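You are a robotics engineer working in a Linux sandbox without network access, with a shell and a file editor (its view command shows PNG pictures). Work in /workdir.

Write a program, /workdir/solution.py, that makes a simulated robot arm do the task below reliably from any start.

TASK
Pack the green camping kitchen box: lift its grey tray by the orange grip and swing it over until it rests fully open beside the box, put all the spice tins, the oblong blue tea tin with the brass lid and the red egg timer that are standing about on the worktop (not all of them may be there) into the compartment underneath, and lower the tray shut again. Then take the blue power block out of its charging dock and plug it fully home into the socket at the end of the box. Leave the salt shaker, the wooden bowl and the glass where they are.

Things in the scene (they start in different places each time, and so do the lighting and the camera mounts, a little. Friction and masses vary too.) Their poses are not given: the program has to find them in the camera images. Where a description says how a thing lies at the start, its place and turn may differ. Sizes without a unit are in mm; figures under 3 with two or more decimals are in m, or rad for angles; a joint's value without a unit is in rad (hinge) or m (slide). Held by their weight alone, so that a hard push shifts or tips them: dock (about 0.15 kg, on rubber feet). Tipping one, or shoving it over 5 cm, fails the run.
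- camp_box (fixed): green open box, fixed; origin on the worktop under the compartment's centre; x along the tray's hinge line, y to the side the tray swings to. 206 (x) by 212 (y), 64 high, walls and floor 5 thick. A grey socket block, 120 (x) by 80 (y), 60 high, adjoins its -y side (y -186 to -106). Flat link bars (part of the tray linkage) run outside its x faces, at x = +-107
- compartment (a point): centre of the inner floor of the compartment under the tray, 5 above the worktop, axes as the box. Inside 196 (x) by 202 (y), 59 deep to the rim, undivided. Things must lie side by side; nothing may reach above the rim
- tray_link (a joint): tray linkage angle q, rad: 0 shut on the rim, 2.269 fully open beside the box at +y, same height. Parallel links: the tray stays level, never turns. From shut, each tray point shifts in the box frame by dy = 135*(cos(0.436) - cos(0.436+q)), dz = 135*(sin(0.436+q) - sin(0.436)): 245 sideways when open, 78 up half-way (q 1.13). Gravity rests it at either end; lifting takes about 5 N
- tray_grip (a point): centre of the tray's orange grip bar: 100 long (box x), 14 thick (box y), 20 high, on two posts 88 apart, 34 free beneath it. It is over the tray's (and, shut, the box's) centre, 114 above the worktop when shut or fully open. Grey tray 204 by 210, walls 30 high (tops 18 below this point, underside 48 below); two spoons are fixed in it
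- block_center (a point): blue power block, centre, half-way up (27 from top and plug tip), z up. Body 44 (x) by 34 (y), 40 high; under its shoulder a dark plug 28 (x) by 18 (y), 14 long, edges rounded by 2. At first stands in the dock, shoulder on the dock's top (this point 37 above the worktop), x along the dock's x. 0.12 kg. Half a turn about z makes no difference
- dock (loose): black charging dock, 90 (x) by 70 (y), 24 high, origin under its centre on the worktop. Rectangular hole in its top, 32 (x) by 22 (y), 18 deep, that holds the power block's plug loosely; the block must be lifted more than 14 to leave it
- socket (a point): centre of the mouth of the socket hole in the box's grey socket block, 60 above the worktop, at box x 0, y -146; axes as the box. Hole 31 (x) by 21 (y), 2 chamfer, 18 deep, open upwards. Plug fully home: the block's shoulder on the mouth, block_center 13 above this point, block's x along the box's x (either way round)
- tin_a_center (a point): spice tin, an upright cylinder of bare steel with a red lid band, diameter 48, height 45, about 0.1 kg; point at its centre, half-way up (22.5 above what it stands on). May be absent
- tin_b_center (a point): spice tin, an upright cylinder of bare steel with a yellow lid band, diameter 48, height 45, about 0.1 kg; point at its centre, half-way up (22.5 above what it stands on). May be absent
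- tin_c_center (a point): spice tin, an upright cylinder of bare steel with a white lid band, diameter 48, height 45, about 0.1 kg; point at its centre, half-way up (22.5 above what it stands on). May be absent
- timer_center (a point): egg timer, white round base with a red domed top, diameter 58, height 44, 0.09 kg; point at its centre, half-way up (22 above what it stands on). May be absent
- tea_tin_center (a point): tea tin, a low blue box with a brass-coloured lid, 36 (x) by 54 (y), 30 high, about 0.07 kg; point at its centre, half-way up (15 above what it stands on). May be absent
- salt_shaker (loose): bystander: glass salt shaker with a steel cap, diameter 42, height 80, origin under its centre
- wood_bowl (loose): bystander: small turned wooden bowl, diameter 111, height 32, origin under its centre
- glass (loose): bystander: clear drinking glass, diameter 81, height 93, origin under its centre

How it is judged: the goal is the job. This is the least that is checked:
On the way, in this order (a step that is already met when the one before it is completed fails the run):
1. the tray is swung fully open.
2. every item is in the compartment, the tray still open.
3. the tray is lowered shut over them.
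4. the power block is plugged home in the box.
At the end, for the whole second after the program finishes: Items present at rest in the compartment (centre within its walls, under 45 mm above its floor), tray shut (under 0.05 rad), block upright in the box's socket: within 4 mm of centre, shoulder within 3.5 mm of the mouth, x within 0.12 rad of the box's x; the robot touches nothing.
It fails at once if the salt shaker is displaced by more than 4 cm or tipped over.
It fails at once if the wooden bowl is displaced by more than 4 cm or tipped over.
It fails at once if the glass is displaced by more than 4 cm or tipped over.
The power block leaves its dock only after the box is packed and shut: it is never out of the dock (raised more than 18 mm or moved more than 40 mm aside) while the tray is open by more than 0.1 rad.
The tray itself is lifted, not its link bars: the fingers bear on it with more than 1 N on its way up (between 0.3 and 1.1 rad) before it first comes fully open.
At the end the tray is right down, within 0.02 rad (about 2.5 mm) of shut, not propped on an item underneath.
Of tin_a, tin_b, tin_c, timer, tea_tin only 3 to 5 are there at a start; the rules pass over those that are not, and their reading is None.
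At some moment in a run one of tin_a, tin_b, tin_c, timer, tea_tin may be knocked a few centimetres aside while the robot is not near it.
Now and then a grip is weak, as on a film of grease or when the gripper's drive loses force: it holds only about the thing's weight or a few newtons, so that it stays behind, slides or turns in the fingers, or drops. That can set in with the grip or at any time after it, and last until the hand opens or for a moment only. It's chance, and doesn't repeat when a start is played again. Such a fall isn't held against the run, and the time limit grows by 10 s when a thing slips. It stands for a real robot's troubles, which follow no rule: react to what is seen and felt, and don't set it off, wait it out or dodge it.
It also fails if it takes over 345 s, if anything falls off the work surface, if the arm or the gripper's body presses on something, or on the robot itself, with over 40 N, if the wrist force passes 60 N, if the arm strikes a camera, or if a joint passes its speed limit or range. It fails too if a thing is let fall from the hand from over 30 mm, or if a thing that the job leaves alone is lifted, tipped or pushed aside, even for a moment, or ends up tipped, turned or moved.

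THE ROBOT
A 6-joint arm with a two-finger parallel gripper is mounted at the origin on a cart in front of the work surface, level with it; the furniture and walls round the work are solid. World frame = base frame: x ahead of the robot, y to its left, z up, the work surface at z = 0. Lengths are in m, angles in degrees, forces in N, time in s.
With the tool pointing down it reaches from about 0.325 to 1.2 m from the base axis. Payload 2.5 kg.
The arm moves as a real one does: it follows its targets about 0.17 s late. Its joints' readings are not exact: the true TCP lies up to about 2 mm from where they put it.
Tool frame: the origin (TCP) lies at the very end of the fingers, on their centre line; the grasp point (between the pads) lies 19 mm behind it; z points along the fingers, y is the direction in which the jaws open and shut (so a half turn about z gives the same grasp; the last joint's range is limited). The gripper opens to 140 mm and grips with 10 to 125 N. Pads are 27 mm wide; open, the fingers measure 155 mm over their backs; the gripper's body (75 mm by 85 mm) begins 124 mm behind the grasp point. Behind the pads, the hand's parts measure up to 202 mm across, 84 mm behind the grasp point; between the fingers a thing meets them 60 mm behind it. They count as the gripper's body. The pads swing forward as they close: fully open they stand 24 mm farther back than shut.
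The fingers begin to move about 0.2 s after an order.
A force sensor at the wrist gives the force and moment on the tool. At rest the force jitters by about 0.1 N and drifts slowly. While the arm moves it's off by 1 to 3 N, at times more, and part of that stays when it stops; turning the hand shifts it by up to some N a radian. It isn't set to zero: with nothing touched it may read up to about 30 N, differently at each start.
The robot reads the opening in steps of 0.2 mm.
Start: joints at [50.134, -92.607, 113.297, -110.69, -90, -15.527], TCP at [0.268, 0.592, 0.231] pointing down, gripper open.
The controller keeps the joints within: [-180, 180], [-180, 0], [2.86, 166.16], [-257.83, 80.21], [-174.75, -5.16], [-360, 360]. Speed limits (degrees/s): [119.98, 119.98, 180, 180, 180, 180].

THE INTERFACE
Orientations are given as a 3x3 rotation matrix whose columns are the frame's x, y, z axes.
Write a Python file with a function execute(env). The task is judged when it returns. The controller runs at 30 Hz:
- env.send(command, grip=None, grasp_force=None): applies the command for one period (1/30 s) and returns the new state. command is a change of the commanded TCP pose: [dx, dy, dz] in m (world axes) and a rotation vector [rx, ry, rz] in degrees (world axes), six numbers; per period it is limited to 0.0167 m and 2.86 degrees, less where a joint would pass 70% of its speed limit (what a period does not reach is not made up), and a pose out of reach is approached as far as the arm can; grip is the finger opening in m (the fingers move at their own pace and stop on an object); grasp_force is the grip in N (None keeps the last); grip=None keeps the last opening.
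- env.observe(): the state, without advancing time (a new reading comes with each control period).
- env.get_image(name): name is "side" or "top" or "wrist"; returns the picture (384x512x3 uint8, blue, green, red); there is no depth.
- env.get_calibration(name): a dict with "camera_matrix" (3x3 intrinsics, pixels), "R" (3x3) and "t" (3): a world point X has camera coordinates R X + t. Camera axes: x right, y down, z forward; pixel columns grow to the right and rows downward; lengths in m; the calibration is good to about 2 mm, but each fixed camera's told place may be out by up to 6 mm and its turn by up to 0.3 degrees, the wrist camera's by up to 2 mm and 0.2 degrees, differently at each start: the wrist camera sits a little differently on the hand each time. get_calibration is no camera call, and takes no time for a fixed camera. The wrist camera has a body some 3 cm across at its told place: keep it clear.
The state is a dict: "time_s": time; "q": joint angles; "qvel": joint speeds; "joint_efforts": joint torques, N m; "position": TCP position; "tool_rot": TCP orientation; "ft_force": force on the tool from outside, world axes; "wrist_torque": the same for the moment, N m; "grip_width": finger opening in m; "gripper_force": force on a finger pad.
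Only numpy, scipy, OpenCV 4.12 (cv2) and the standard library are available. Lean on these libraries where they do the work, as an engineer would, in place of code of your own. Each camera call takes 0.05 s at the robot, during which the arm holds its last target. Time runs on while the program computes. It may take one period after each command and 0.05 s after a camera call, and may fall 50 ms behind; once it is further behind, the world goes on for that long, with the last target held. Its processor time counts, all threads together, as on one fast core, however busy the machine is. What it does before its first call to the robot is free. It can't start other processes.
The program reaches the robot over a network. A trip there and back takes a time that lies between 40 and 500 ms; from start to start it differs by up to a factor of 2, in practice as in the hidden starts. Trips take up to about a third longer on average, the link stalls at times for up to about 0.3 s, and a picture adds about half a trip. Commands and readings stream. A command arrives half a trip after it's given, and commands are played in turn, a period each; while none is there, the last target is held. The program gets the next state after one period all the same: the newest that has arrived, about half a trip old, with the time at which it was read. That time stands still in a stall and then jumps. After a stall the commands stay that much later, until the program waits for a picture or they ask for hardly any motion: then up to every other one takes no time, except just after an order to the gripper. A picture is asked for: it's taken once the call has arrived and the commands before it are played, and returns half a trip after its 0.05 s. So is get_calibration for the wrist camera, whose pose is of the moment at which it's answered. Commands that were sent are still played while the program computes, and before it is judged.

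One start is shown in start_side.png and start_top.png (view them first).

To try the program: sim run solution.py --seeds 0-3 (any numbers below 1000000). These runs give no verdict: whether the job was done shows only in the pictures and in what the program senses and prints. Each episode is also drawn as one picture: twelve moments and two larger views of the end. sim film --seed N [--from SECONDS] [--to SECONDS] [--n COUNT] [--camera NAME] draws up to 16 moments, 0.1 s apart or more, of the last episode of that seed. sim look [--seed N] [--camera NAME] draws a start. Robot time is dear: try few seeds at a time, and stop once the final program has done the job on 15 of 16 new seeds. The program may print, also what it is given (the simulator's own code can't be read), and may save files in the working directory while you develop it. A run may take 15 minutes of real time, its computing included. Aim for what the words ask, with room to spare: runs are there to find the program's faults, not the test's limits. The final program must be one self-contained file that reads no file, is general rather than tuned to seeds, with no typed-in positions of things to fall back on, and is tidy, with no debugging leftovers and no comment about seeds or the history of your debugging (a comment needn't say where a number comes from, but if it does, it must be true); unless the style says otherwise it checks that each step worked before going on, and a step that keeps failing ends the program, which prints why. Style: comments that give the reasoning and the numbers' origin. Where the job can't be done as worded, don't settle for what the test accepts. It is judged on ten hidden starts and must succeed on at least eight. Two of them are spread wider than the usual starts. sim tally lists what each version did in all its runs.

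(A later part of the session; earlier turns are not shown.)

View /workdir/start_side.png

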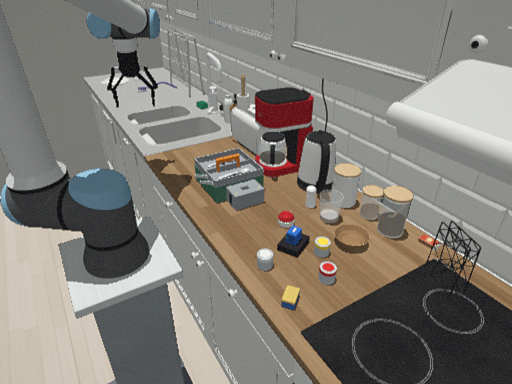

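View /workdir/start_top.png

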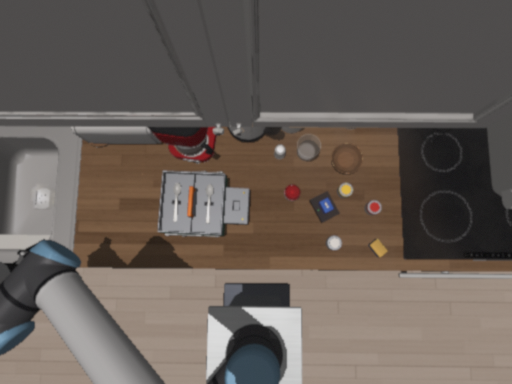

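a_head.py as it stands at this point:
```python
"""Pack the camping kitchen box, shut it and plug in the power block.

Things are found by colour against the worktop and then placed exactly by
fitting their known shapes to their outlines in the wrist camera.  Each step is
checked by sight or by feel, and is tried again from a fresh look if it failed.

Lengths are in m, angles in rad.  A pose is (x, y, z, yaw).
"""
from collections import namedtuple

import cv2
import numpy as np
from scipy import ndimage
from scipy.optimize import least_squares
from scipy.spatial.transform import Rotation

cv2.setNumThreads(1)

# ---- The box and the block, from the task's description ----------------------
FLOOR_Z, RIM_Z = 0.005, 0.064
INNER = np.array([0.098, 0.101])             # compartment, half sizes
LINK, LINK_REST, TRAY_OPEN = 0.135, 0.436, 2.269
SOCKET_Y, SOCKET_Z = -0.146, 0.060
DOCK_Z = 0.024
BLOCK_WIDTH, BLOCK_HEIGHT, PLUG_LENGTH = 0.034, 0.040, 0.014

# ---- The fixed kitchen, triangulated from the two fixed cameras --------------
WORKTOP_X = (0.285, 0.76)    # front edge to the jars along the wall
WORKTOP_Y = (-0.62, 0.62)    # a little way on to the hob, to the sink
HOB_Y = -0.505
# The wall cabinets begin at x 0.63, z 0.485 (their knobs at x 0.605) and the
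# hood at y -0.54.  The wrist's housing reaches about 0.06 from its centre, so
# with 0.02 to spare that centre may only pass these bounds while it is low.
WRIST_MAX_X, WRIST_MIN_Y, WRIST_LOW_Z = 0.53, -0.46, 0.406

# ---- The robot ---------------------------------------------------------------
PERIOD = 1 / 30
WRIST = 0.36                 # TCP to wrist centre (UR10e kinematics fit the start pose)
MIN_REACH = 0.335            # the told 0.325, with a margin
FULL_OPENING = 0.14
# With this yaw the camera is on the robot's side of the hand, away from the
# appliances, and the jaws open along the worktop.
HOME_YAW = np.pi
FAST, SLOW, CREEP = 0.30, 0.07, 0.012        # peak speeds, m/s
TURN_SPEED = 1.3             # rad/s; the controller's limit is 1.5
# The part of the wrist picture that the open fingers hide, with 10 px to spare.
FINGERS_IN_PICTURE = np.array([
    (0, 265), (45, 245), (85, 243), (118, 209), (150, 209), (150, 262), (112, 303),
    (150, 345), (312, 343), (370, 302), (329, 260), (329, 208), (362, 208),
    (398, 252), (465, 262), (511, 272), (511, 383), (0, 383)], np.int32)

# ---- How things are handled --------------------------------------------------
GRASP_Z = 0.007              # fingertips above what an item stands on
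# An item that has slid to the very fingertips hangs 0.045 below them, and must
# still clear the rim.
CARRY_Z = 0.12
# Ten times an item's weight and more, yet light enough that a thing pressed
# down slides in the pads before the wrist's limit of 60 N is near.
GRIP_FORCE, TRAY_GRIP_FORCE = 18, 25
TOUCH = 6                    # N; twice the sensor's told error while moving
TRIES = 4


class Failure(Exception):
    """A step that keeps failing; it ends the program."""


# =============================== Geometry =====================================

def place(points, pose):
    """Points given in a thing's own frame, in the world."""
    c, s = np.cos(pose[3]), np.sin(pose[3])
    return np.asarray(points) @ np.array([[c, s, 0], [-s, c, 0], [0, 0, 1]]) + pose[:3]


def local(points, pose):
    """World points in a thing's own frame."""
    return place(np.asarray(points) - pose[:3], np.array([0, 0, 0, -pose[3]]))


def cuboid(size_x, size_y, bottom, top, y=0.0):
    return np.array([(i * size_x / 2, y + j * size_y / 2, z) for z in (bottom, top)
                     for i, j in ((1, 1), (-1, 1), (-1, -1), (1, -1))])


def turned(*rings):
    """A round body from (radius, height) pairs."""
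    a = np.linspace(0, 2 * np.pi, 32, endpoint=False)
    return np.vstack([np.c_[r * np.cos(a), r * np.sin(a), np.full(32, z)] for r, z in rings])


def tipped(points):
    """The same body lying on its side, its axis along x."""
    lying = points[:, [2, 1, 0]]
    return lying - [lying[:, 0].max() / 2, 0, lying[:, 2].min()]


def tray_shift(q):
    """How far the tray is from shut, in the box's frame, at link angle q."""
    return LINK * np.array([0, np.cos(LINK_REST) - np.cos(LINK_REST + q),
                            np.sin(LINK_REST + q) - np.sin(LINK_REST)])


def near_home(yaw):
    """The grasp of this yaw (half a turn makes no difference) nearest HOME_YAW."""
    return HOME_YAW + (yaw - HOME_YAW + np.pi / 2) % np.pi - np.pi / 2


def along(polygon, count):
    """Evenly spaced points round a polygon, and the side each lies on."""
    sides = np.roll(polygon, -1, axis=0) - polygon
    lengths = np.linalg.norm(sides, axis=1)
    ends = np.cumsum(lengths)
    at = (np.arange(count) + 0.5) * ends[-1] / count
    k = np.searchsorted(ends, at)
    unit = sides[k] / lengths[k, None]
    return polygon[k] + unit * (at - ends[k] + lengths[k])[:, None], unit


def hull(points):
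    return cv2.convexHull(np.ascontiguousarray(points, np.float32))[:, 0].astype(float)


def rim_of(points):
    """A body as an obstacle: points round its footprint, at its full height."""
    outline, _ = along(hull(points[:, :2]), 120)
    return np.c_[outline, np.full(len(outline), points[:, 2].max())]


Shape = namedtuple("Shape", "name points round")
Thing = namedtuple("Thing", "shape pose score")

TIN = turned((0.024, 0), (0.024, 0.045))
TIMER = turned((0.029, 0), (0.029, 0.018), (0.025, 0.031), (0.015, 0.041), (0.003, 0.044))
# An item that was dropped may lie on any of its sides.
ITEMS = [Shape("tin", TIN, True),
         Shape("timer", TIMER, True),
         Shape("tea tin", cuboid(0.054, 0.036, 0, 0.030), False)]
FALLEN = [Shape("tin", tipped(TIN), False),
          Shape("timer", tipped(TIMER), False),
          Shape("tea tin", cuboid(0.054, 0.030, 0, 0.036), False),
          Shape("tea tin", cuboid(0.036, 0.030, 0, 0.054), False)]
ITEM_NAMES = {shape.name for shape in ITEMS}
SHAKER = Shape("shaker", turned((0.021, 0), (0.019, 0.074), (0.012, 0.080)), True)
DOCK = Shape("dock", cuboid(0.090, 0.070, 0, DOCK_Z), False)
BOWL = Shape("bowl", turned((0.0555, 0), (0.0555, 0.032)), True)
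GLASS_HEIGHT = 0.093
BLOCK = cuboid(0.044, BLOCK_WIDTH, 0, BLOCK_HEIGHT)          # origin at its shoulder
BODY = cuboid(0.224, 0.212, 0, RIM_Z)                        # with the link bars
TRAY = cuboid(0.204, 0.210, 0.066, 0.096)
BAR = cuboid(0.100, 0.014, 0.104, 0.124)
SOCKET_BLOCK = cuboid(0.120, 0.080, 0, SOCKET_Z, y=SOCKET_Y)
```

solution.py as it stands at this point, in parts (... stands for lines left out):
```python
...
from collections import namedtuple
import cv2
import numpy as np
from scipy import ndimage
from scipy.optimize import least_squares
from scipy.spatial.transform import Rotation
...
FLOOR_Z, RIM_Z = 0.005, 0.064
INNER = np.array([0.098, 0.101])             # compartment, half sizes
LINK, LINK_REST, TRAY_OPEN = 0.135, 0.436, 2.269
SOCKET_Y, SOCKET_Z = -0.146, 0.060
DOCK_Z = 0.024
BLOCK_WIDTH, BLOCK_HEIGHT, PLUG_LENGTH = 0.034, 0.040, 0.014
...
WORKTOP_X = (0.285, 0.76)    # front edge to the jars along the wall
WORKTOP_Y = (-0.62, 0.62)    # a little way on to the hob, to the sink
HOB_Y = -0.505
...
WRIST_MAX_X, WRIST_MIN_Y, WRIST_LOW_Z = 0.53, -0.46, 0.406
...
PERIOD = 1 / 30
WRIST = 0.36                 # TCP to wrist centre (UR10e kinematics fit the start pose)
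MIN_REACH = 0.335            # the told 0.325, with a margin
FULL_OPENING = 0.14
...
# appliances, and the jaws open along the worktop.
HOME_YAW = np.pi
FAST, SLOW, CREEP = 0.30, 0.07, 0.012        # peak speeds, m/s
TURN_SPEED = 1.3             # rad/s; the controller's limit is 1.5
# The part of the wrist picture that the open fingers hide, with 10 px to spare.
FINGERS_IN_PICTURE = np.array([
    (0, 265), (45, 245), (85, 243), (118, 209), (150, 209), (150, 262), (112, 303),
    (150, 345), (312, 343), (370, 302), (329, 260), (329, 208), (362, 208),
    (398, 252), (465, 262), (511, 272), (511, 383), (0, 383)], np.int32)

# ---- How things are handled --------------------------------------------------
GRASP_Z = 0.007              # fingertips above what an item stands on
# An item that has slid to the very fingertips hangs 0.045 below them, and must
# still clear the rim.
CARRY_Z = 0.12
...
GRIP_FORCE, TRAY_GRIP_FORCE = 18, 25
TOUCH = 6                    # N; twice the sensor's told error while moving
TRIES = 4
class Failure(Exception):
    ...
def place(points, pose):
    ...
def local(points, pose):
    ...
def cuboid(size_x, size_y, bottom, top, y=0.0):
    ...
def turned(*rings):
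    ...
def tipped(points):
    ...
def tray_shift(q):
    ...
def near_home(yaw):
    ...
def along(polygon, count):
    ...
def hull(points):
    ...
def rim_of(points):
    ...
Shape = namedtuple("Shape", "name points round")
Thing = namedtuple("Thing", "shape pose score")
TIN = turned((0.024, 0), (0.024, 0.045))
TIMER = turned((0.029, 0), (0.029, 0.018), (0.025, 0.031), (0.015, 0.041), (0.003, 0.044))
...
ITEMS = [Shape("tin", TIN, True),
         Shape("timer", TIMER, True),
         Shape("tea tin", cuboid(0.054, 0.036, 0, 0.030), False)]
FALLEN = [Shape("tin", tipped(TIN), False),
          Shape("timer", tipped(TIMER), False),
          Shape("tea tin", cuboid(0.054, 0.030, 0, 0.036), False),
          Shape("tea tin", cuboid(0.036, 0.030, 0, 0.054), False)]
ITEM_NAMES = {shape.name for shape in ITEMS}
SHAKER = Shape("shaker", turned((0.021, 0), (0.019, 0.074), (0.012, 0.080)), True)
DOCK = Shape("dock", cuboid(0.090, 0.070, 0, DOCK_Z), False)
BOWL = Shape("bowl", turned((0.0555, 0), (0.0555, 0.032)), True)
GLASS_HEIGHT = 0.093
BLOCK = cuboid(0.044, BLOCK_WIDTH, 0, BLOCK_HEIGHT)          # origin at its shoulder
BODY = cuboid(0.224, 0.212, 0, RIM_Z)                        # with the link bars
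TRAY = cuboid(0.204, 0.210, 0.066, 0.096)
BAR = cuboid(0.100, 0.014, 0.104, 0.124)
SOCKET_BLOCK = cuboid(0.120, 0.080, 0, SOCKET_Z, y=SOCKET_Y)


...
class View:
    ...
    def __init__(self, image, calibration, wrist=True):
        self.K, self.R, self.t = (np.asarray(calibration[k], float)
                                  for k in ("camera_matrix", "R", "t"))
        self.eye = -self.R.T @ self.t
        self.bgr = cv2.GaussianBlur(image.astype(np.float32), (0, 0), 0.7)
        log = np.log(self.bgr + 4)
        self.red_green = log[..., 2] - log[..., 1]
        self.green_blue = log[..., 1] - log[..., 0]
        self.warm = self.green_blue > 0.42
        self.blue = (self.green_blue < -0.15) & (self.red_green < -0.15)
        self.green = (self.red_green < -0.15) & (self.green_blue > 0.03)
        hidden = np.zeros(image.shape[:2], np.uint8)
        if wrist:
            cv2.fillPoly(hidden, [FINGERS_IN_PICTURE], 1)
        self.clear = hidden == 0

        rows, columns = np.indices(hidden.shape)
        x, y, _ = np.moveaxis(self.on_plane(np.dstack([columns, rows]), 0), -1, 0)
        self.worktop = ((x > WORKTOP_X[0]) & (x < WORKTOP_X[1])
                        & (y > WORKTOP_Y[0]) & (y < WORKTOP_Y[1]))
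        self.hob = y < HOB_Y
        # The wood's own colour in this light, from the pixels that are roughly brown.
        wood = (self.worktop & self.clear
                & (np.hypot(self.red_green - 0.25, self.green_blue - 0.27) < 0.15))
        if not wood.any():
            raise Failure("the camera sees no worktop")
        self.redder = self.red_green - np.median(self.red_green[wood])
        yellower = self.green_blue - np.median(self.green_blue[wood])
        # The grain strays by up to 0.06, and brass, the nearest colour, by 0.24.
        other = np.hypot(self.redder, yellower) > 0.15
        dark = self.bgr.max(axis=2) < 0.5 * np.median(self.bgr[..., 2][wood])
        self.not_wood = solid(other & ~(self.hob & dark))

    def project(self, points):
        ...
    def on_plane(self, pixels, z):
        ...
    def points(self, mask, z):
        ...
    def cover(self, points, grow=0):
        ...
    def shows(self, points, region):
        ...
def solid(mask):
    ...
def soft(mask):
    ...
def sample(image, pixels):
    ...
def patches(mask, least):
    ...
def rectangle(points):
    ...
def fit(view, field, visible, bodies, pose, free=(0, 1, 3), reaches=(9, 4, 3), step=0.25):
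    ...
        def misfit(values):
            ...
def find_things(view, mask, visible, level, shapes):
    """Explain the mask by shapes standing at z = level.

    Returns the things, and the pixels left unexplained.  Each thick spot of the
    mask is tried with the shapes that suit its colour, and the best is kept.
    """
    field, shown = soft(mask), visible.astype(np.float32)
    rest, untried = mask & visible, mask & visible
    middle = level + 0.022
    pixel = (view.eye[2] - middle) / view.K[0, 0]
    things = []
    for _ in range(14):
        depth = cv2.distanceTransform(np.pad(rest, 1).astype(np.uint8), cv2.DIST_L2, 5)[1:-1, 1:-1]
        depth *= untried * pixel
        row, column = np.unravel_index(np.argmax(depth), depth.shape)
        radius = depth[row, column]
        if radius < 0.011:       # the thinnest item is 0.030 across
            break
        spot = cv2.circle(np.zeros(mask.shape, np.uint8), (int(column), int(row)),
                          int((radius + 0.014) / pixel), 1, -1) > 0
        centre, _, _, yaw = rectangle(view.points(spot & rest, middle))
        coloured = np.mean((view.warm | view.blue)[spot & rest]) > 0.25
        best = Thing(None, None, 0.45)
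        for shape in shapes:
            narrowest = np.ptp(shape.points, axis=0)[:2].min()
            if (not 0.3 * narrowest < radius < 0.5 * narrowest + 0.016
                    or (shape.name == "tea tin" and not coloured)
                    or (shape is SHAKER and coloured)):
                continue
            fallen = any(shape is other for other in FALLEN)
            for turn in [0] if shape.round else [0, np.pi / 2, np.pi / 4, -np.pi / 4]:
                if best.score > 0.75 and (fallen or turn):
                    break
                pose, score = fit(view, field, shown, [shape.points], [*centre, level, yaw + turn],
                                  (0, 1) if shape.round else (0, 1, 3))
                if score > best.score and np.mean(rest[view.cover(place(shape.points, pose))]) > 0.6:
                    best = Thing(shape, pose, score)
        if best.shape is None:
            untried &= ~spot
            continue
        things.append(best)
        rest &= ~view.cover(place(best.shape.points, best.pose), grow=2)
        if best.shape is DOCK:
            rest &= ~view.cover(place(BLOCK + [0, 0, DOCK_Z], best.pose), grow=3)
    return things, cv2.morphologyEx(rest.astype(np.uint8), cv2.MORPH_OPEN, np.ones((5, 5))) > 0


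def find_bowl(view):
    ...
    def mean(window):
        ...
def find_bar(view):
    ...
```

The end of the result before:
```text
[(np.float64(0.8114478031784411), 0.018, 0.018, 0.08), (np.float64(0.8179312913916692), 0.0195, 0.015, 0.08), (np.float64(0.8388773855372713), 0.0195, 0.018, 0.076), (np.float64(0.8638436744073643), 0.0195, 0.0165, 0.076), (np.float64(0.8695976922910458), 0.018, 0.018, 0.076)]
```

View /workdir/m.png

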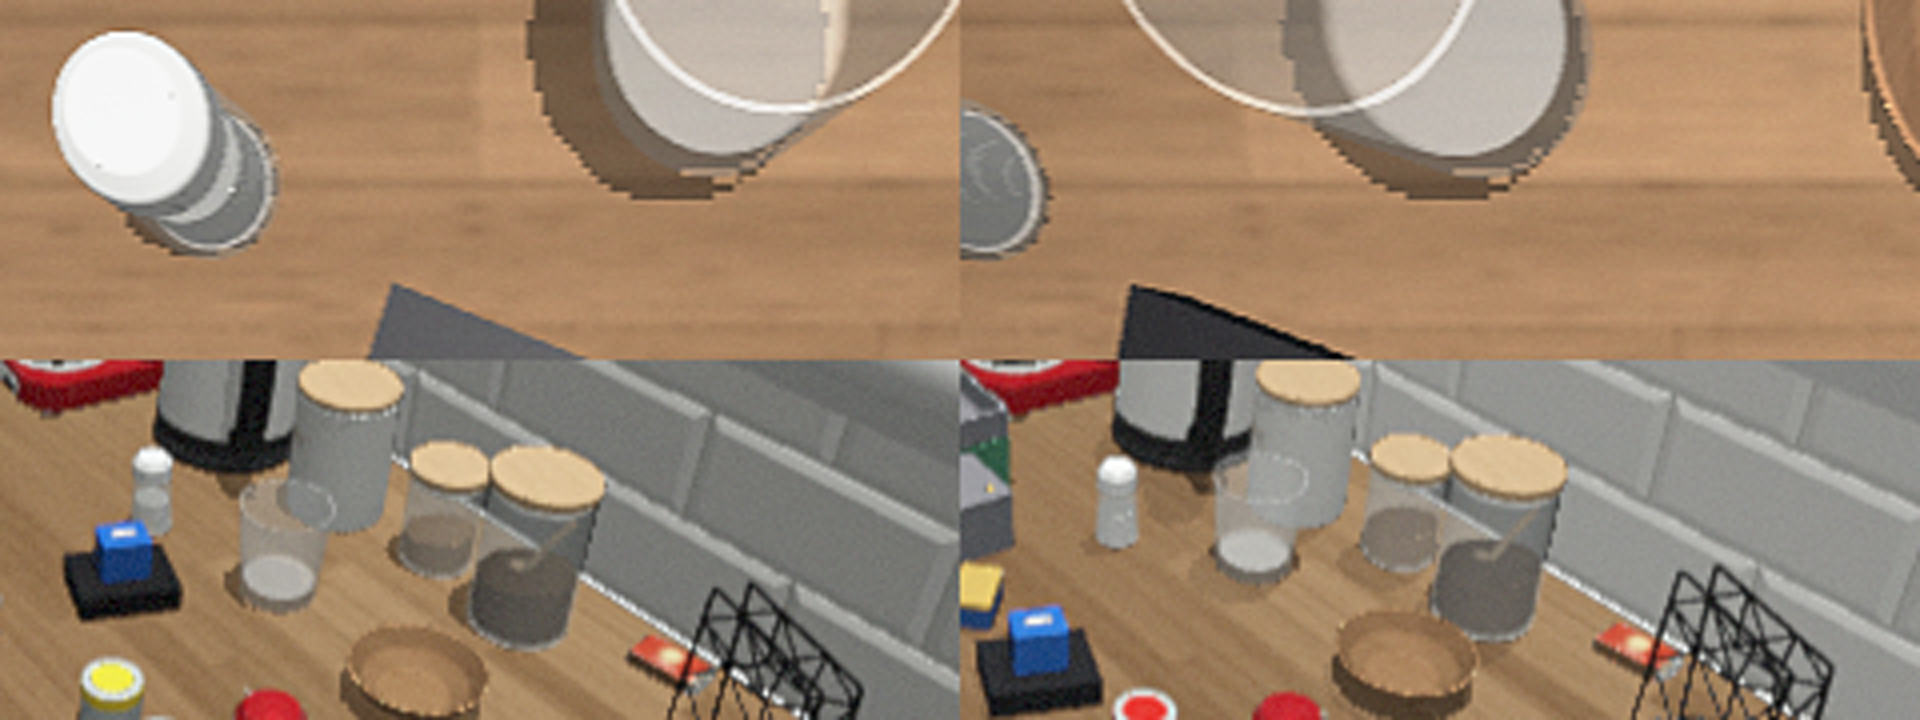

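```bash
cd /workdir; python3 - <<'E'
import re
a=open('a_head.py').read()
a=a.replace('''SHAKER = Shape("shaker", turned((0.021, 0), (0.019, 0.074), (0.012, 0.080)), True)''','''SHAKER = Shape("shaker", turned((0.0195, 0), (0.017, 0.075), (0.008, 0.080)), True)
GLASS = Shape("glass", turned((0.034, 0), (0.0405, 0.093)), True)''').replace("GLASS_HEIGHT = 0.093\n","")
a=a.replace("(150, 345), (312, 343), (370, 302), (329, 260)","(150, 345), (300, 343), (362, 292), (329, 260)")
open('a_head.py','w').write(a)
b=open('b_vision.py').read()
b=b.replace('''        self.warm = self.green_blue > 0.42
''','''        self.warm = (self.green_blue > 0.42) | (self.green_blue - self.red_green > 0.25)
        self.red = self.red_green - self.green_blue > 0.5
''')
b=b.replace('''        coloured = np.mean((view.warm | view.blue)[spot & rest]) > 0.25
''','''        red = np.mean(view.red[spot & rest]) > 0.1
        grey = np.mean((view.red | view.warm | view.blue)[spot & rest]) < 0.15
''').replace('''                    or (shape.name == "tea tin" and not coloured)
                    or (shape is SHAKER and coloured)):''','''                    or (shape.name == "timer" and not red)
                    or (shape.name in ("shaker", "glass") and not grey)):''')
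b+='''
def find_label(view, near, z):
    """Centre of the white label on the block's top, taken to be at height z."""
    for patch in patches(view.blue, 150):
        outline = hull(np.argwhere(patch)[:, ::-1])
        inside = cv2.fillConvexPoly(np.zeros(patch.shape, np.uint8), outline.astype(np.int32), 1)
        if not sample(cv2.dilate(inside, np.ones((21, 21))), view.project([near]))[0]:
            continue
        pale = (cv2.erode(inside, np.ones((5, 5))) > 0) & ~view.blue
        # The dark port in the block's side is not blue either.
        pale &= view.bgr[..., 2] > 1.3 * np.median(view.bgr[..., 2][patch])
        labels = patches(pale, 30)
        if labels:
            return view.points(max(labels, key=np.sum), z).mean(axis=0)
    return None

'''
open('b_vision.py','w').write(b)
E
cat > c_arm.py <<'E'

# ================================= Arm ========================================

def tool_rotation(aim):
    """The hand's orientation for an aim (x, y, z, yaw, pitch).

    Pitch turns it about the jaws' axis, the wrist towards the camera's side.
    Where the wrist would then meet the cabinets or the hood, the hand leans
    away as well.  Low down the wrist fits under them, so the lean fades out
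    there and things are gripped and set down with the hand straight.
    """
    rotation = Rotation.from_euler("ZYX", [aim[3], aim[4], np.pi])
    back = -rotation.apply([0, 0, WRIST])
    wrist = aim[:3] + back
    away = np.array([min(0, WRIST_MAX_X - wrist[0]), max(0, WRIST_MIN_Y - wrist[1]), 0])
    away *= np.clip((wrist[2] - WRIST_LOW_Z) / 0.02, 0, 1)
    return Rotation.from_rotvec(np.cross([0, 0, 1], away) / back[2]) * rotation


class Arm:
    """Smooth, guarded moves on top of the controller's stream of small steps."""

    def __init__(self, env):
        self.env = env
        self.state = env.observe()
        matrix = np.asarray(self.state["tool_rot"])
        self.rotation = Rotation.from_matrix(matrix)
        self.aim = np.array([*self.position, np.arctan2(matrix[1, 0], matrix[0, 0]), 0])
        self.opening, self.grip_force = FULL_OPENING, GRIP_FORCE
        self.rest_force = np.zeros(3)

    @property
    def position(self):
        return np.array(self.state["position"])

    @property
    def width(self):
        return self.state["grip_width"]

    @property
    def force(self):
        """The force on the hand since the last zero_force()."""
        return np.asarray(self.state["ft_force"]) - self.rest_force

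    def step(self, aim=None):
        aim = self.aim if aim is None else aim
        rotation = tool_rotation(aim)
        turn = (rotation * self.rotation.inv()).as_rotvec(degrees=True)
        self.state = self.env.send(np.r_[aim[:3] - self.aim[:3], turn],
                                   grip=self.opening, grasp_force=self.grip_force)
        self.aim, self.rotation = aim, rotation

    def wait(self, seconds):
        """Wait by the readings' clock, which stands still while the link stalls."""
        end = self.state["time_s"] + seconds
        while self.state["time_s"] < end:
            self.step()

    def settle(self):
        """Wait until the readings show the arm at its aim, or held short of it."""
        end = self.state["time_s"] + 1.5
        while self.state["time_s"] < end:
            self.step()
            turn = Rotation.from_matrix(self.state["tool_rot"]) * self.rotation.inv()
            if (np.linalg.norm(self.position - self.aim[:3]) < 0.0006 and turn.magnitude() < 0.003
                    and np.abs(self.state["qvel"]).max() < 0.6):
                return

    def zero_force(self):
        self.settle()
        readings = []
        for _ in range(4):
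            self.step()
            readings.append(self.state["ft_force"])
        self.rest_force = np.mean(readings, axis=0)

    def follow(self, path, speed, stop=None, yielding=None):
        """Follow a path of aims from rest to rest.  False if `stop` cut it short.

        `yielding(i)` is a matrix that picks the directions in which the hand gives
        way to the force it feels, at the path's i-th point.
        """
        turns = Rotation.concatenate([tool_rotation(aim) for aim in path])
        pace = np.maximum(np.linalg.norm(np.diff(path[:, :3], axis=0), axis=1) / speed,
                          (turns[1:] * turns[:-1].inv()).magnitude() / TURN_SPEED)
        clock = np.r_[0, np.cumsum(pace + 1e-6)]
        # The speed rises and falls over this long, by averaging over the even pace.
        ramp = int((0.2 + speed) / PERIOD)
        even = np.arange(0, clock[-1] + PERIOD, PERIOD).clip(max=clock[-1])
        times = np.convolve(np.pad(even, ramp - 1, mode="edge"), np.full(ramp, 1 / ramp), "valid")
        given = np.zeros(5)
        for time in times:
            index = np.interp(time, clock, np.arange(len(path)))
            if yielding:
                given[:3] += give_way(yielding(int(index)) @ self.force)
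            self.step(np.array([np.interp(time, clock, column) for column in path.T]) + given)
            if stop and stop():
                return False
        return True

    def move(self, position, yaw=None, pitch=0.0, speed=FAST, stop=None, yielding=None):
        """A straight move."""
        aim = np.array([*position, self.aim[3] if yaw is None else yaw, pitch])
        aim[:2] *= max(1, MIN_REACH / np.hypot(*aim[:2]))
        return self.follow(np.linspace(self.aim, aim, 40), speed, stop, yielding)

    def move_z(self, z, **options):
        return self.move([*self.aim[:2], z], pitch=self.aim[4], **options)

    def press_down(self, z, speed, limit=TOUCH, stop=None, yielding=None):
        """Go down to z.  Returns the height at which something was met, or None.

        The reading is late by the link and the arm's lag, so the aim has gone on
        past the touch by then, and is brought back to it.
        """
        def touched():
            return self.force[2] > limit

        self.move_z(z, speed=speed, yielding=yielding, stop=lambda: touched() or (stop and stop()))
        end = self.state["time_s"] + 1.0
        while (not touched() and self.position[2] > self.aim[2] + 0.0005
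               and self.state["time_s"] < end):
            self.step()
        if not touched():
            return None
        height = self.position[2]
        self.move_z(height, speed=SLOW)
        return height

    def set_fingers(self, opening):
        """Set an opening and wait until the fingers have stopped; returns the width."""
        self.opening = opening
        began, before = self.state["time_s"], self.width
        still_since, last = began, before
        while abs(self.width - opening) > 0.001:
            self.step()
            now = self.state["time_s"]
            if abs(self.width - last) > 0.0005:
                still_since, last = now, self.width
            started = abs(self.width - before) > 0.002 or now > began + 1.2
            if started and now > still_since + 0.25:
                break
        return self.width

    def grip(self, force):
        self.grip_force = force
        return self.set_fingers(0.0)

    def empty(self):
        """Whether the closing fingers have met nothing; the thinnest thing is 0.014."""
        return self.width < 0.008

    def look(self):
        self.settle()
        view = View(self.env.get_image("wrist"), self.env.get_calibration("wrist"))
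        self.step()
        return view

    def look_from(self, position, yaw=HOME_YAW):
        """Rise to a safe height, go to the position with the hand open, and look."""
        if self.aim[2] < CARRY_Z:
            self.move_z(CARRY_Z)
        self.opening = FULL_OPENING
        self.move(position, yaw)
        self.set_fingers(FULL_OPENING)
        return self.look()


def give_way(force):
    """How far to yield in one period: slowly, as the reading is up to 0.6 s late."""
    size = np.linalg.norm(force)
    return force / max(size, 1e-9) * np.clip((size - 3) * 0.0002, 0, 0.003) * PERIOD


def hand_clearance(obstacles, aim, opening):
    """The least gap between the upright hand and obstacles (points at their full height).

    In the wrist picture the pads are 0.008 thick for 0.062 from their tips; above
    that the knuckles stand 0.031 out, as the told width of 0.202 says.
    """
    x, y, above = local(obstacles, aim).T
    knuckles = above > 0.058
    gaps = np.c_[np.abs(x) - np.where(knuckles, 0.020, 0.0135),
                 np.abs(y) - opening / 2 - np.where(knuckles, 0.031, 0.008)]
    gap = np.linalg.norm(np.maximum(gaps, 0), axis=1) + np.minimum(gaps.max(axis=1), 0)
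    return gap[above > -0.004].min(initial=1.0)

E
cat > d_job.py <<'E'

# ================================= Job ========================================

def body_of(thing):
    return place(thing.shape.points, thing.pose)


def distance(a, b):
    return np.linalg.norm(a[:2] - b[:2])


class Job:
    def __init__(self, env):
        self.env, self.arm = env, Arm(env)
        self.box = None
        self.shut_tray = None        # the shut tray's pose as the camera saw it
        self.standing = []           # things on the worktop
        self.clutter = np.empty((0, 3))
        self.packed = []             # things in the compartment
        self.packed_clutter = np.empty((0, 3))

    def say(self, text):
        print(f"{self.arm.state['time_s']:6.1f} s  {text}")

    def in_box(self, *point):
        return place(point, self.box)

    def run(self):
        self.find_box()
        self.swing_tray(TRAY_OPEN)
        self.pack()
        self.swing_tray(0.0)
        self.plug_in()

    # ---- The box and its tray ------------------------------------------------

    def find_box(self):
        for _ in range(TRIES):
            top = View(self.env.get_image("top"), self.env.get_calibration("top"), wrist=False)
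            self.box = find_bar(top)
            if self.box is None:
                continue
            view = self.look_at_box()
            rough = find_bar(view)
            if rough is None:
                continue
            self.box, score = fit(view, soft(view.not_wood), view.clear, [TRAY, SOCKET_BLOCK], rough)
            # Parts of these outlines lie against the box itself, so 0.7 is a full score.
            if score > 0.4:
                self.say(f"box at {self.box[:2].round(3)}, turned {np.degrees(self.box[3]):.1f} deg ({score:.2f})")
                self.shut_tray = self.tray_pose(self.look_at_box())
                return
        raise Failure("the box was not found")

    def look_at_box(self):
        """From here the compartment shows between the fingers, the open tray beside them."""
        return self.arm.look_from(self.in_box(0.01, 0, 0.25), HOME_YAW + self.box[3])

    def tray_pose(self, view):
        """The pose of the tray when about shut, its height from its size in the picture."""
        return fit(view, soft(view.not_wood), view.clear, [TRAY[4:]], self.box, (0, 1, 2), (5, 3, 2))[0]

    def tray_angle(self):
        view = self.look_at_box()
        bar = find_bar(view)
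        if bar is None:
            raise Failure("the tray's grip is not to be seen")
        # Gravity rests the tray at one end or the other, unless something props it.
        if local(bar[:3], self.box)[1] > tray_shift(TRAY_OPEN / 2)[1]:
            return TRAY_OPEN
        _, y, z = local(self.tray_pose(view)[:3], self.shut_tray)
        return (y * np.sin(LINK_REST) + z * np.cos(LINK_REST)) / LINK

    def swing_tray(self, goal):
        for attempt in range(TRIES + 1):
            q = 0.0 if goal and not attempt else self.tray_angle() if attempt else TRAY_OPEN
            self.say(f"tray at {q:.3f} rad")
            if abs(q - goal) < 0.015:
                return
            if attempt < TRIES:
                self.carry_tray(0.0 if goal else TRAY_OPEN, goal)
        raise Failure("the tray would not " + ("open" if goal else "shut"))

    def carry_tray(self, start, goal):
        arm = self.arm
        angles = np.linspace(start, goal, 60)
        # The pads take the bar's whole height and stay 0.005 above the tray's walls.
        points = place([tray_shift(q) + [0, 0, 0.101] for q in angles], self.box)
        yaw = HOME_YAW + self.box[3]
        # Any lean that the cabinets call for is taken beforehand, so the bar is not twisted.
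        pitch = 1.05 * np.arcsin(max(0, points[:, 0].max() - WRIST_MAX_X) / WRIST)
        arm.opening = 0.045
        arm.move(points[0] + [0, 0, 0.05], yaw, pitch)
        arm.zero_force()
        if arm.press_down(points[0, 2], SLOW) is None and 0.010 < arm.grip(TRAY_GRIP_FORCE) < 0.020:
            def across_the_arc(i):
                a = LINK_REST + angles[i]
                tangent = self.in_box(0, np.sin(a), np.cos(a)) - self.box[:3]
                return np.eye(3) - np.outer(tangent, tangent)

            path = np.c_[points, np.tile([yaw, pitch], (len(points), 1))]
            if arm.follow(path, SLOW, yielding=across_the_arc,
                          stop=lambda: arm.empty() or np.linalg.norm(arm.force) > 35):
                arm.settle()
            else:
                self.say("the tray slipped or is stuck")
        if arm.empty():
            arm.move_z(arm.aim[2] + 0.03)
        arm.set_fingers(0.045)
        arm.move_z(max(arm.aim[2], 0.17))

    # ---- Looking for things --------------------------------------------------

    def box_bodies(self):
        return [place(body, self.box)
                for body in (BODY, SOCKET_BLOCK, TRAY + tray_shift(TRAY_OPEN), BAR + tray_shift(TRAY_OPEN))]

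    def note_worktop(self, view):
        """Bring what is known of the worktop up to date; returns what was seen now."""
        visible = view.clear & view.worktop
        for body in self.box_bodies():
            visible &= ~view.cover(body, grow=4)
        seen, rest = find_things(view, view.not_wood, visible, 0, ITEMS + [SHAKER, GLASS, DOCK] + FALLEN)
        # The bystanders never move, so what is seen in their place is they.
        fixed = [t for t in self.standing if t.shape.name in ("shaker", "glass", "bowl") and t.score > 0.7]
        seen = [t for t in seen if all(distance(t.pose, f.pose) > 0.035 for f in fixed)]
        kept = []
        for old in self.standing:
            same = [t for t in seen if distance(t.pose, old.pose) < 0.03]
            in_view = view.shows(body_of(old), visible)
            if old.shape is BOWL or any(old is f for f in fixed) or not (same or in_view):
                kept.append(old)
            elif same and not in_view and old.score > same[0].score:
                kept.append(old)
                seen = [t for t in seen if t is not same[0]]
        self.standing = kept + seen
        # Whatever is not explained is kept clear of, as if as tall as the glass.
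        for thing in self.standing:
            rest &= ~view.cover(body_of(thing), grow=6)
        self.clutter = view.points(rest & ~view.hob, 0.03)[::7] * [1, 1, 0] + [0, 0, 0.093]
        return seen

    def survey(self):
        """Two views, so that what a finger hides in one shows in the other."""
        bowls = []
        for y in (-0.08, -0.34):
            view = self.arm.look_from([0.52, y, 0.36])
            self.note_worktop(view)
            bowls.append(find_bowl(view))
        self.standing = [t for t in self.standing if t.shape is not BOWL]
        self.standing.append(max(bowls, key=lambda t: t.score))
        self.say("on the worktop: " + ", ".join(f"{t.shape.name} {t.pose[:2].round(3)} {t.score:.2f}" for t in self.standing))

    def items_left(self):
        return [t for t in self.standing if t.shape.name in ITEM_NAMES]

    def note_compartment(self, view):
        mouth = place(cuboid(*2 * INNER - 0.004, RIM_Z, RIM_Z), self.box)
        self.packed, rest = find_things(view, solid(~view.green), view.clear & view.cover(mouth),
                                        FLOOR_Z, ITEMS + FALLEN)
        self.packed_clutter = view.points(rest, 0.03)[::7] * [1, 1, 0] + [0, 0, RIM_Z]
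        self.say("in the box: " + ", ".join(f"{t.shape.name} {local(t.pose[:3], self.box)[:2].round(3)} {t.score:.2f}" for t in self.packed) + f" rest {rest.sum()}")

    # ---- Packing ---------------------------------------------------------------

    def pack(self):
        self.survey()
        wanted, setbacks = len(self.items_left()), 0
        while setbacks <= 2 * TRIES:
            if not self.items_left():
                self.survey()
                if not self.items_left():
                    if len(self.packed) >= max(wanted, 3):
                        return
                    raise Failure(f"only {len(self.packed)} of {wanted} items are in the box")
            # The nearest first, so that nothing is carried over other items.
            item = min(self.items_left(), key=lambda t: distance(t.pose, self.box))
            before = len(self.packed)
            outcome = self.pack_item(item)
            if outcome != "stayed behind":
                self.note_compartment(self.look_at_box())
            if len(self.packed) <= before:
                setbacks += 1
                self.say(f"{item.shape.name}: {outcome}")
                if outcome != "stayed behind":
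                    self.survey()
        raise Failure("the items could not all be packed")

    def pack_item(self, item):
        arm = self.arm
        view = arm.look_from([*item.pose[:2], 0.16])
        near = [t for t in self.note_worktop(view)
                if t.shape.name in ITEM_NAMES and distance(t.pose, item.pose) < 0.08]
        if not near:
            return "not where it was"
        item = min(near, key=lambda t: distance(t.pose, item.pose))
        others = [t for t in self.standing if t is not item]
        obstacles = np.vstack([self.clutter] + [rim_of(body_of(t)) for t in others]
                              + [rim_of(body) for body in self.box_bodies()]
                              + [rim_of(place(BLOCK + [0, 0, DOCK_Z], t.pose)) for t in others if t.shape is DOCK])
        grasp, width, opening = plan_grasp(item, obstacles)
        self.say(f"grasp {item.shape.name} {grasp.round(3)} {width:.3f} {opening:.3f} {item.score:.2f} clear {hand_clearance(obstacles, grasp, opening):.3f}")
        arm.opening = opening
        arm.move([*grasp[:2], 0.11], grasp[3])
        arm.set_fingers(opening)
        arm.move_z(0.06)
        arm.zero_force()
        if arm.press_down(grasp[2], SLOW) is not None:
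            return "stayed behind"
        if abs(arm.grip(GRIP_FORCE) - width) > 0.008:
            arm.set_fingers(opening)
            return "stayed behind"
        held = local(body_of(item), grasp)
        arm.move_z(CARRY_Z, speed=0.15)
        arm.settle()
        if arm.empty():
            return "stayed behind"
        self.standing = others
        return self.set_down(held, width)

    def set_down(self, held, width):
        """Put the item in the hand (its points in the hand's frame) into the compartment."""
        arm = self.arm
        opening = width + 0.010
        spot = self.plan_spot(held, opening)
        arm.move([*spot[:2], CARRY_Z], spot[3], stop=arm.empty)
        if arm.empty():
            return "dropped"
        arm.zero_force()
        height = arm.press_down(spot[2], SLOW, stop=lambda: arm.width < width - 0.006)
        self.say(f"set down {height} {arm.width:.4f}")
        if arm.empty():
            return "dropped"
        arm.set_fingers(opening)
        return "set down"

    def plan_spot(self, held, opening):
        """A free place: the far side fills first, so nothing is carried over packed items."""
        walls = rim_of(place(cuboid(*2 * INNER, 0, RIM_Z), self.box))
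        obstacles = np.vstack([walls, self.packed_clutter] + [rim_of(body_of(t)) for t in self.packed])
        footprint = hull(held[:, :2])
        _, tangents = along(footprint, 32)
        normals = tangents[:, ::-1] * [1, -1]
        extents = (footprint @ normals.T).max(axis=0)
        grid = sorted(((x, y) for x in np.arange(-0.072, 0.073, 0.004) for y in np.arange(-0.072, 0.073, 0.004)),
                      key=lambda p: -3 * p[1] - p[0])
        for gap in (0.012, 0.008, 0.004):
            for turn in (0, np.pi / 2):
                for x, y in grid:
                    spot = np.array([*self.in_box(x, y, FLOOR_Z + GRASP_Z), near_home(self.box[3] + turn)])
                    if (hand_clearance(obstacles, spot, opening) > gap
                            and (local(obstacles, spot)[:, :2] @ normals.T - extents).max(axis=1).min() > gap):
                        return spot
        raise Failure("there is no room left in the compartment")

    # ---- The power block -----------------------------------------------------

    def find_socket(self):
        view = self.arm.look_from(self.in_box(0.05, SOCKET_Y, 0.15), HOME_YAW + self.box[3])
        visible = view.clear & ~view.cover(place(np.vstack([BODY, TRAY]), self.box), grow=5)
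        # Blue minus red mixes evenly at an edge, so grey against wood is placed without bias.
        pose, score = fit(view, view.bgr[..., 0] - view.bgr[..., 2], visible, [SOCKET_BLOCK],
                          self.box, (0, 1), (5, 3, 2), step=6)
        self.say(f"socket {(pose - self.box).round(4)} {score:.2f}")
        if score < 0.5:
            raise Failure("the socket block was not found")
        return np.array([*place([0, SOCKET_Y, SOCKET_Z], pose), self.box[3]])

    def plug_in(self):
        arm = self.arm
        socket = self.find_socket()
        dock = next(t for t in self.standing if t.shape is DOCK)
        view = arm.look_from([*dock.pose[:2], 0.15])
        block, score = fit(view, soft(solid(view.blue)), view.clear, [BLOCK], dock.pose + [0, 0, DOCK_Z, 0])
        self.say(f"block {block.round(4)} {score:.2f} label {find_label(view, block[:3] + [0, 0, .04], 0.064)}")
        depth = 0.006
        arm.opening = BLOCK_WIDTH + 0.02
        arm.move([*block[:2], 0.11], near_home(block[3]))
        arm.zero_force()
        arm.press_down(block[2] + depth, SLOW)
        arm.grip(GRIP_FORCE)
        label = find_label(arm.look(), block[:3] + [0, 0, .04], block[2] + BLOCK_HEIGHT)
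        offset = local(label, np.r_[arm.position, arm.aim[3]])
        self.say(f"in hand {offset.round(4)}")
        arm.move_z(block[2] + depth + 0.018, speed=0.03)
        arm.move_z(CARRY_Z, speed=0.15)
        yaw = near_home(socket[3])
        over = place(-offset * [1, 1, 0], np.r_[socket[:3], yaw])
        arm.move([*over[:2], CARRY_Z], yaw)
        arm.move_z(SOCKET_Z + depth + PLUG_LENGTH + 0.008, speed=SLOW)
        view = arm.look()
        top = arm.position + [0, 0, offset[2]]
        self.say(f"in hand {local(find_label(view, top, top[2]), np.r_[arm.position, arm.aim[3]]).round(4)}")
        arm.zero_force()
        height = arm.press_down(SOCKET_Z + depth - 0.003, CREEP, limit=8, yielding=lambda i: np.diag([1, 1, 0]))
        self.say(f"plugged {height}")
        arm.set_fingers(BLOCK_WIDTH + 0.008)
        view = arm.look_from(self.in_box(0.05, SOCKET_Y - 0.15, 0.16), HOME_YAW + self.box[3])
        top = socket[:3] + [0, 0, BLOCK_HEIGHT]
        self.say(f"check {(find_label(view, top, top[2]) - top).round(4)}")


def plan_grasp(item, obstacles):
    """The grasp with the most room: its aim, the item's width there, and the opening."""
    size = np.ptp(item.shape.points, axis=0)
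    if item.shape.round:
        choices = [(yaw, size[1]) for yaw in HOME_YAW + np.radians(np.arange(-90, 90, 10))]
    else:
        choices = [(near_home(item.pose[3]), size[1]), (near_home(item.pose[3] + np.pi / 2), size[0])]
    best, most = None, -np.inf
    for yaw, width in choices:
        for spare in (0.010, 0.005):
            grasp = np.array([*item.pose[:2], item.pose[2] + GRASP_Z, yaw])
            room = min(hand_clearance(obstacles, grasp, width + 2 * spare), 0.015)
            # Room counts on both faces of the fingers; then a narrow grip and little turning.
            merit = min(room, spare) + 0.5 * room - 0.05 * width - 0.0003 * abs(yaw - HOME_YAW)
            if merit > most:
                best, most = (grasp, width, width + 2 * spare), merit
    return best


def execute(env):
    job = Job(env)
    try:
        job.run()
        job.say("done")
    except Failure as why:
        job.say(f"stopped: {why}")
E
cat > z_dev.py <<'E'


# ---- development recorder ----
_execute = execute
class _Rec:
    def __init__(s, env): s.env=env; s.log=[]; s.pics=[]; s.cmd=np.array(env.observe()['position'],float)
    def observe(s): return s.env.observe()
    def send(s,c,grip=None,grasp_force=None):
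        r=s.env.send(c,grip=grip,grasp_force=grasp_force); s.cmd=s.cmd+c[:3]
        s.log.append(np.r_[r['time_s'],s.cmd,r['position'],r['ft_force'],r['grip_width'],r['gripper_force'],grip,r['q']]); return r
    def get_image(s,n):
        im=s.env.get_image(n); s.pics.append([im,None,s.env.observe(),n]); return im
    def get_calibration(s,n):
        c=s.env.get_calibration(n)
        if s.pics: s.pics[-1][1]=c
        return c
def execute(env):
    import pickle,traceback
    r=_Rec(env)
    try: _execute(r)
    except Exception: traceback.print_exc(file=__import__('sys').stdout)
    name='d/r_%06d.pkl'%(int(r.pics[0][0][::7,::7].sum())%1000000)
    pickle.dump((np.array(r.log),r.pics),open(name,'wb')); print(name)
E
cat > build.sh <<'E'
cat a_head.py b_vision.py c_arm.py d_job.py > solution.py; cat solution.py z_dev.py > dev.py
E
sh build.sh; time sim run dev.py --seeds 12
```

```text
seed 12: ran (1.57 s, 0.05 s of it while the program computed)
  peaks (forces smoothed over 0.04 s; joint_speed as a share of its limit): {'wrist_N': 0.04, 'joint_speed': 0.0}
  printed:
    Traceback (most recent call last):
      File "/workdir/dev.py", line 928, in execute
        try: _execute(r)
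             ~~~~~~~~^^^
      File "/workdir/dev.py", line 905, in execute
        job.run()
        ~~~~~~~^^
      File "/workdir/dev.py", line 609, in run
        self.find_box()
        ~~~~~~~~~~~~~^^
      File "/workdir/dev.py", line 623, in find_box
        view = self.look_at_box()
      File "/workdir/dev.py", line 637, in look_at_box
        return self.arm.look_from(self.in_box(0.01, 0, 0.25), HOME_YAW + self.box[3])
               ~~~~~~~~~~~~~~~~~~^^^^^^^^^^^^^^^^^^^^^^^^^^^^^^^^^^^^^^^^^^^^^^^^^^^^
      File "/workdir/dev.py", line 557, in look_from
        self.move(position, yaw)
        ~~~~~~~~~^^^^^^^^^^^^^^^
      File "/workdir/dev.py", line 498, in move
        return self.follow(np.linspace(self.aim, aim, 40), speed, stop, yielding)
               ~~~~~~~~~~~^^^^^^^^^^^^^^^^^^^^^^^^^^^^^^^^^^^^^^^^^^^^^^^^^^^^^^^
      File "/workdir/dev.py", line 476, in follow
        turns = Rotation.concatenate([tool_rotation(aim) for aim in path])
                                      ~~~~~~~~~~~~~^^^^^
      File "/workdir/dev.py", line 409, in tool_rotation
        away *= np.clip((wrist[2] - WRIST_LOW_Z) / 0.02, 0, 1)
    numpy._core._exceptions._UFuncOutputCastingError: Cannot cast ufunc 'multiply' output from dtype('float64') to dtype('int64') with casting rule 'same_kind'
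    d/r_152930.pkl
1 run

real	0m45.635s
user	0m0.049s
sys	0m0.035s
```

```bash
cd /workdir; sed -i 's/max(0, WRIST_MIN_Y - wrist\[1\]), 0\])/max(0, WRIST_MIN_Y - wrist[1]), 0.0])/' c_arm.py; sh build.sh; time sim run dev.py --seeds 12
```

```text
seed 12: stopped at 24.80 s: the force at the wrist passed 60 N (24.8 s, 1.5 s of it while the program computed)
  peaks (forces smoothed over 0.04 s; joint_speed as a share of its limit): {'wrist_N': 71.72, 'joint_speed': 0.59}
  printed:
       3.6 s  box at [0.453 0.222], turned -4.0 deg (0.53)
       4.9 s  tray at 0.000 rad
      17.0 s  tray at 2.269 rad
      22.1 s  on the worktop: glass [ 0.676 -0.202] 0.94, tea tin [0.687 0.28 ] 0.60, shaker [ 0.639 -0.059] 0.92, dock [ 0.555 -0.129] 0.95, timer [ 0.541 -0.349] 0.93, tin [ 0.41  -0.117] 0.98, tin [ 0.441 -0.339] 0.98, tin [ 0.524 -0.254] 0.98, tea tin [ 0.478 -0.418] 0.90, bowl [ 0.677 -0.368] 0.04
seed 12 drawn, picture: /workdir/pics/film_6_12.png
1 run

real	0m56.918s
user	0m0.041s
sys	0m0.022s
```

View /workdir/pics/film_6_12.png

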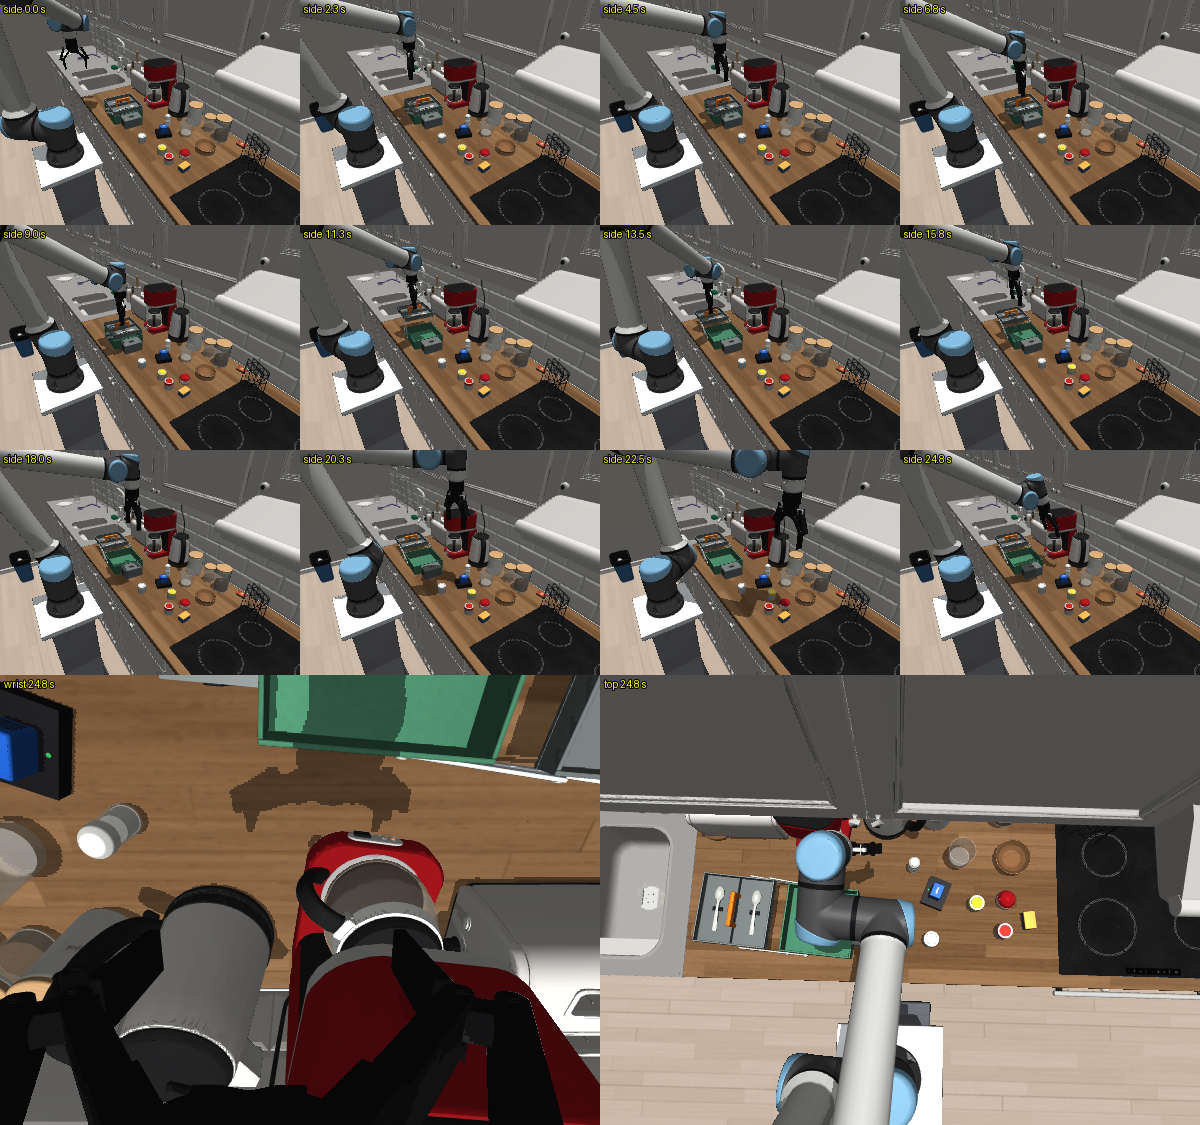

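```bash
cd /workdir; python3 - <<'E'
a=open('a_head.py').read()
a=a.replace('''HOB_Y = -0.505
''','''HOB_Y = -0.505
# The kettle and the jars begin at x 0.72, the coffee machine at x 0.65, y 0.12.
# What is taken for an item must lie far enough in front of them for the hand.
ITEM_MAX_X, COFFEE_MAX_X, COFFEE_Y = 0.69, 0.61, 0.0
''')
open('a_head.py','w').write(a)
d=open('d_job.py').read()
d=d.replace('''        # The bystanders never''','''        seen = [t for t in seen if t.shape.name not in ITEM_NAMES
                or t.pose[0] < (COFFEE_MAX_X if t.pose[1] > COFFEE_Y else ITEM_MAX_X)]
        # The bystanders never''').replace("item.pose) < 0.08]","item.pose) < 0.12]")
open('d_job.py','w').write(d)
z=open('z_dev.py').read()
z=z.replace("    name='d","    finally:\n      name='d").replace("    pickle.dump","      pickle.dump")
open('z_dev.py','w').write(z)
E
sh build.sh; time sim run dev.py --seeds 12
```

```text
seed 12: ran (159.57 s, 6.64 s of it while the program computed)
  peaks (forces smoothed over 0.04 s; joint_speed as a share of its limit): {'wrist_N': 51.35, 'joint_speed': 0.59}
  printed:
       3.4 s  box at [0.454 0.222], turned -4.7 deg (0.57)
       4.7 s  tray at 0.000 rad
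      16.8 s  tray at 2.269 rad
      22.0 s  on the worktop: glass [ 0.676 -0.202] 0.94, shaker [ 0.639 -0.059] 0.93, dock [ 0.555 -0.13 ] 0.96, timer [ 0.541 -0.349] 0.93, tin [ 0.41  -0.117] 0.98, tin [ 0.441 -0.339] 0.98, tin [ 0.524 -0.254] 0.98, tea tin [ 0.478 -0.419] 0.91, bowl [ 0.677 -0.368] 0.04
      24.7 s  grasp tin [ 0.41  -0.116  0.007  3.142] 0.048 0.068 0.94 clear 0.079
      35.1 s  set down None 0.0472
      38.4 s  in the box: tin [0.06  0.049] 0.90 rest 0
      41.4 s  grasp tin [ 0.523 -0.253  0.007  3.142] 0.048 0.068 0.97 clear 0.025
      52.3 s  set down None 0.0472
      55.6 s  in the box: tin [0.    0.049] 0.89, tin [0.06  0.049] 0.86 rest 0
      60.9 s  in the box: tin [0.    0.049] 0.90, tin [0.06  0.049] 0.85 rest 0
      60.9 s  tin: not where it was
      66.2 s  on the worktop: glass [ 0.676 -0.202] 0.94, shaker [ 0.639 -0.059] 0.93, dock [ 0.555 -0.129] 0.97, timer [ 0.541 -0.349] 0.93, tin [ 0.441 -0.339] 0.98, tea tin [ 0.478 -0.419] 0.93, bowl [ 0.677 -0.368] 0.04
      69.0 s  grasp tin [ 0.44  -0.339  0.007  3.142] 0.048 0.068 0.97 clear 0.022
      80.1 s  set down None 0.0472
      83.5 s  in the box: tin [-0.06   0.048] 0.98, tin [0.    0.049] 0.88, tin [0.06  0.049] 0.85 rest 0
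      86.9 s  grasp timer [ 0.54  -0.349  0.007  3.142] 0.058 0.078 0.85 clear 0.026
      97.6 s  set down None 0.0566
     101.0 s  in the box: timer [ 0.057 -0.032] 0.97, tin [-0.06   0.049] 0.97, tin [0.    0.049] 0.88, tin [0.06  0.049] 0.87 rest 0
     104.7 s  grasp tea tin [ 0.477 -0.419  0.007  3.243] 0.036 0.056 0.91 clear 0.136
     116.0 s  set down None 0.0353
     119.1 s  in the box: timer [ 0.057 -0.032] 0.97, tin [-0.06   0.049] 0.97, tin [0.    0.049] 0.89, tin [0.06  0.049] 0.87, tea tin [-0.011 -0.02 ] 0.94 rest 0
     124.5 s  on the worktop: glass [ 0.676 -0.202] 0.94, shaker [ 0.639 -0.059] 0.93, dock [ 0.555 -0.129] 0.96, bowl [ 0.677 -0.368] 0.04
     124.5 s  tray at 2.269 rad
     139.0 s  tray at 0.000 rad
     141.0 s  socket [ 0.0006 -0.0008  0.      0.    ] 0.97
     143.1 s  block [ 0.5538 -0.1303  0.024   2.7952] 0.89 label [ 0.55451263 -0.13049111  0.064     ]
     147.5 s  in hand [ 0.0002 -0.      0.0339]
     152.3 s  in hand [ 0.0002 -0.      0.0339]
     155.0 s  plugged 0.06568214637094291
     158.2 s  check [-0.0006  0.0003 -0.    ]
     158.2 s  done
    d/r_152930.pkl
seed 12 drawn, picture: /workdir/pics/film_7_12.png
1 run

real	4m48.491s
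user	0m0.048s
sys	0m0.016s
```

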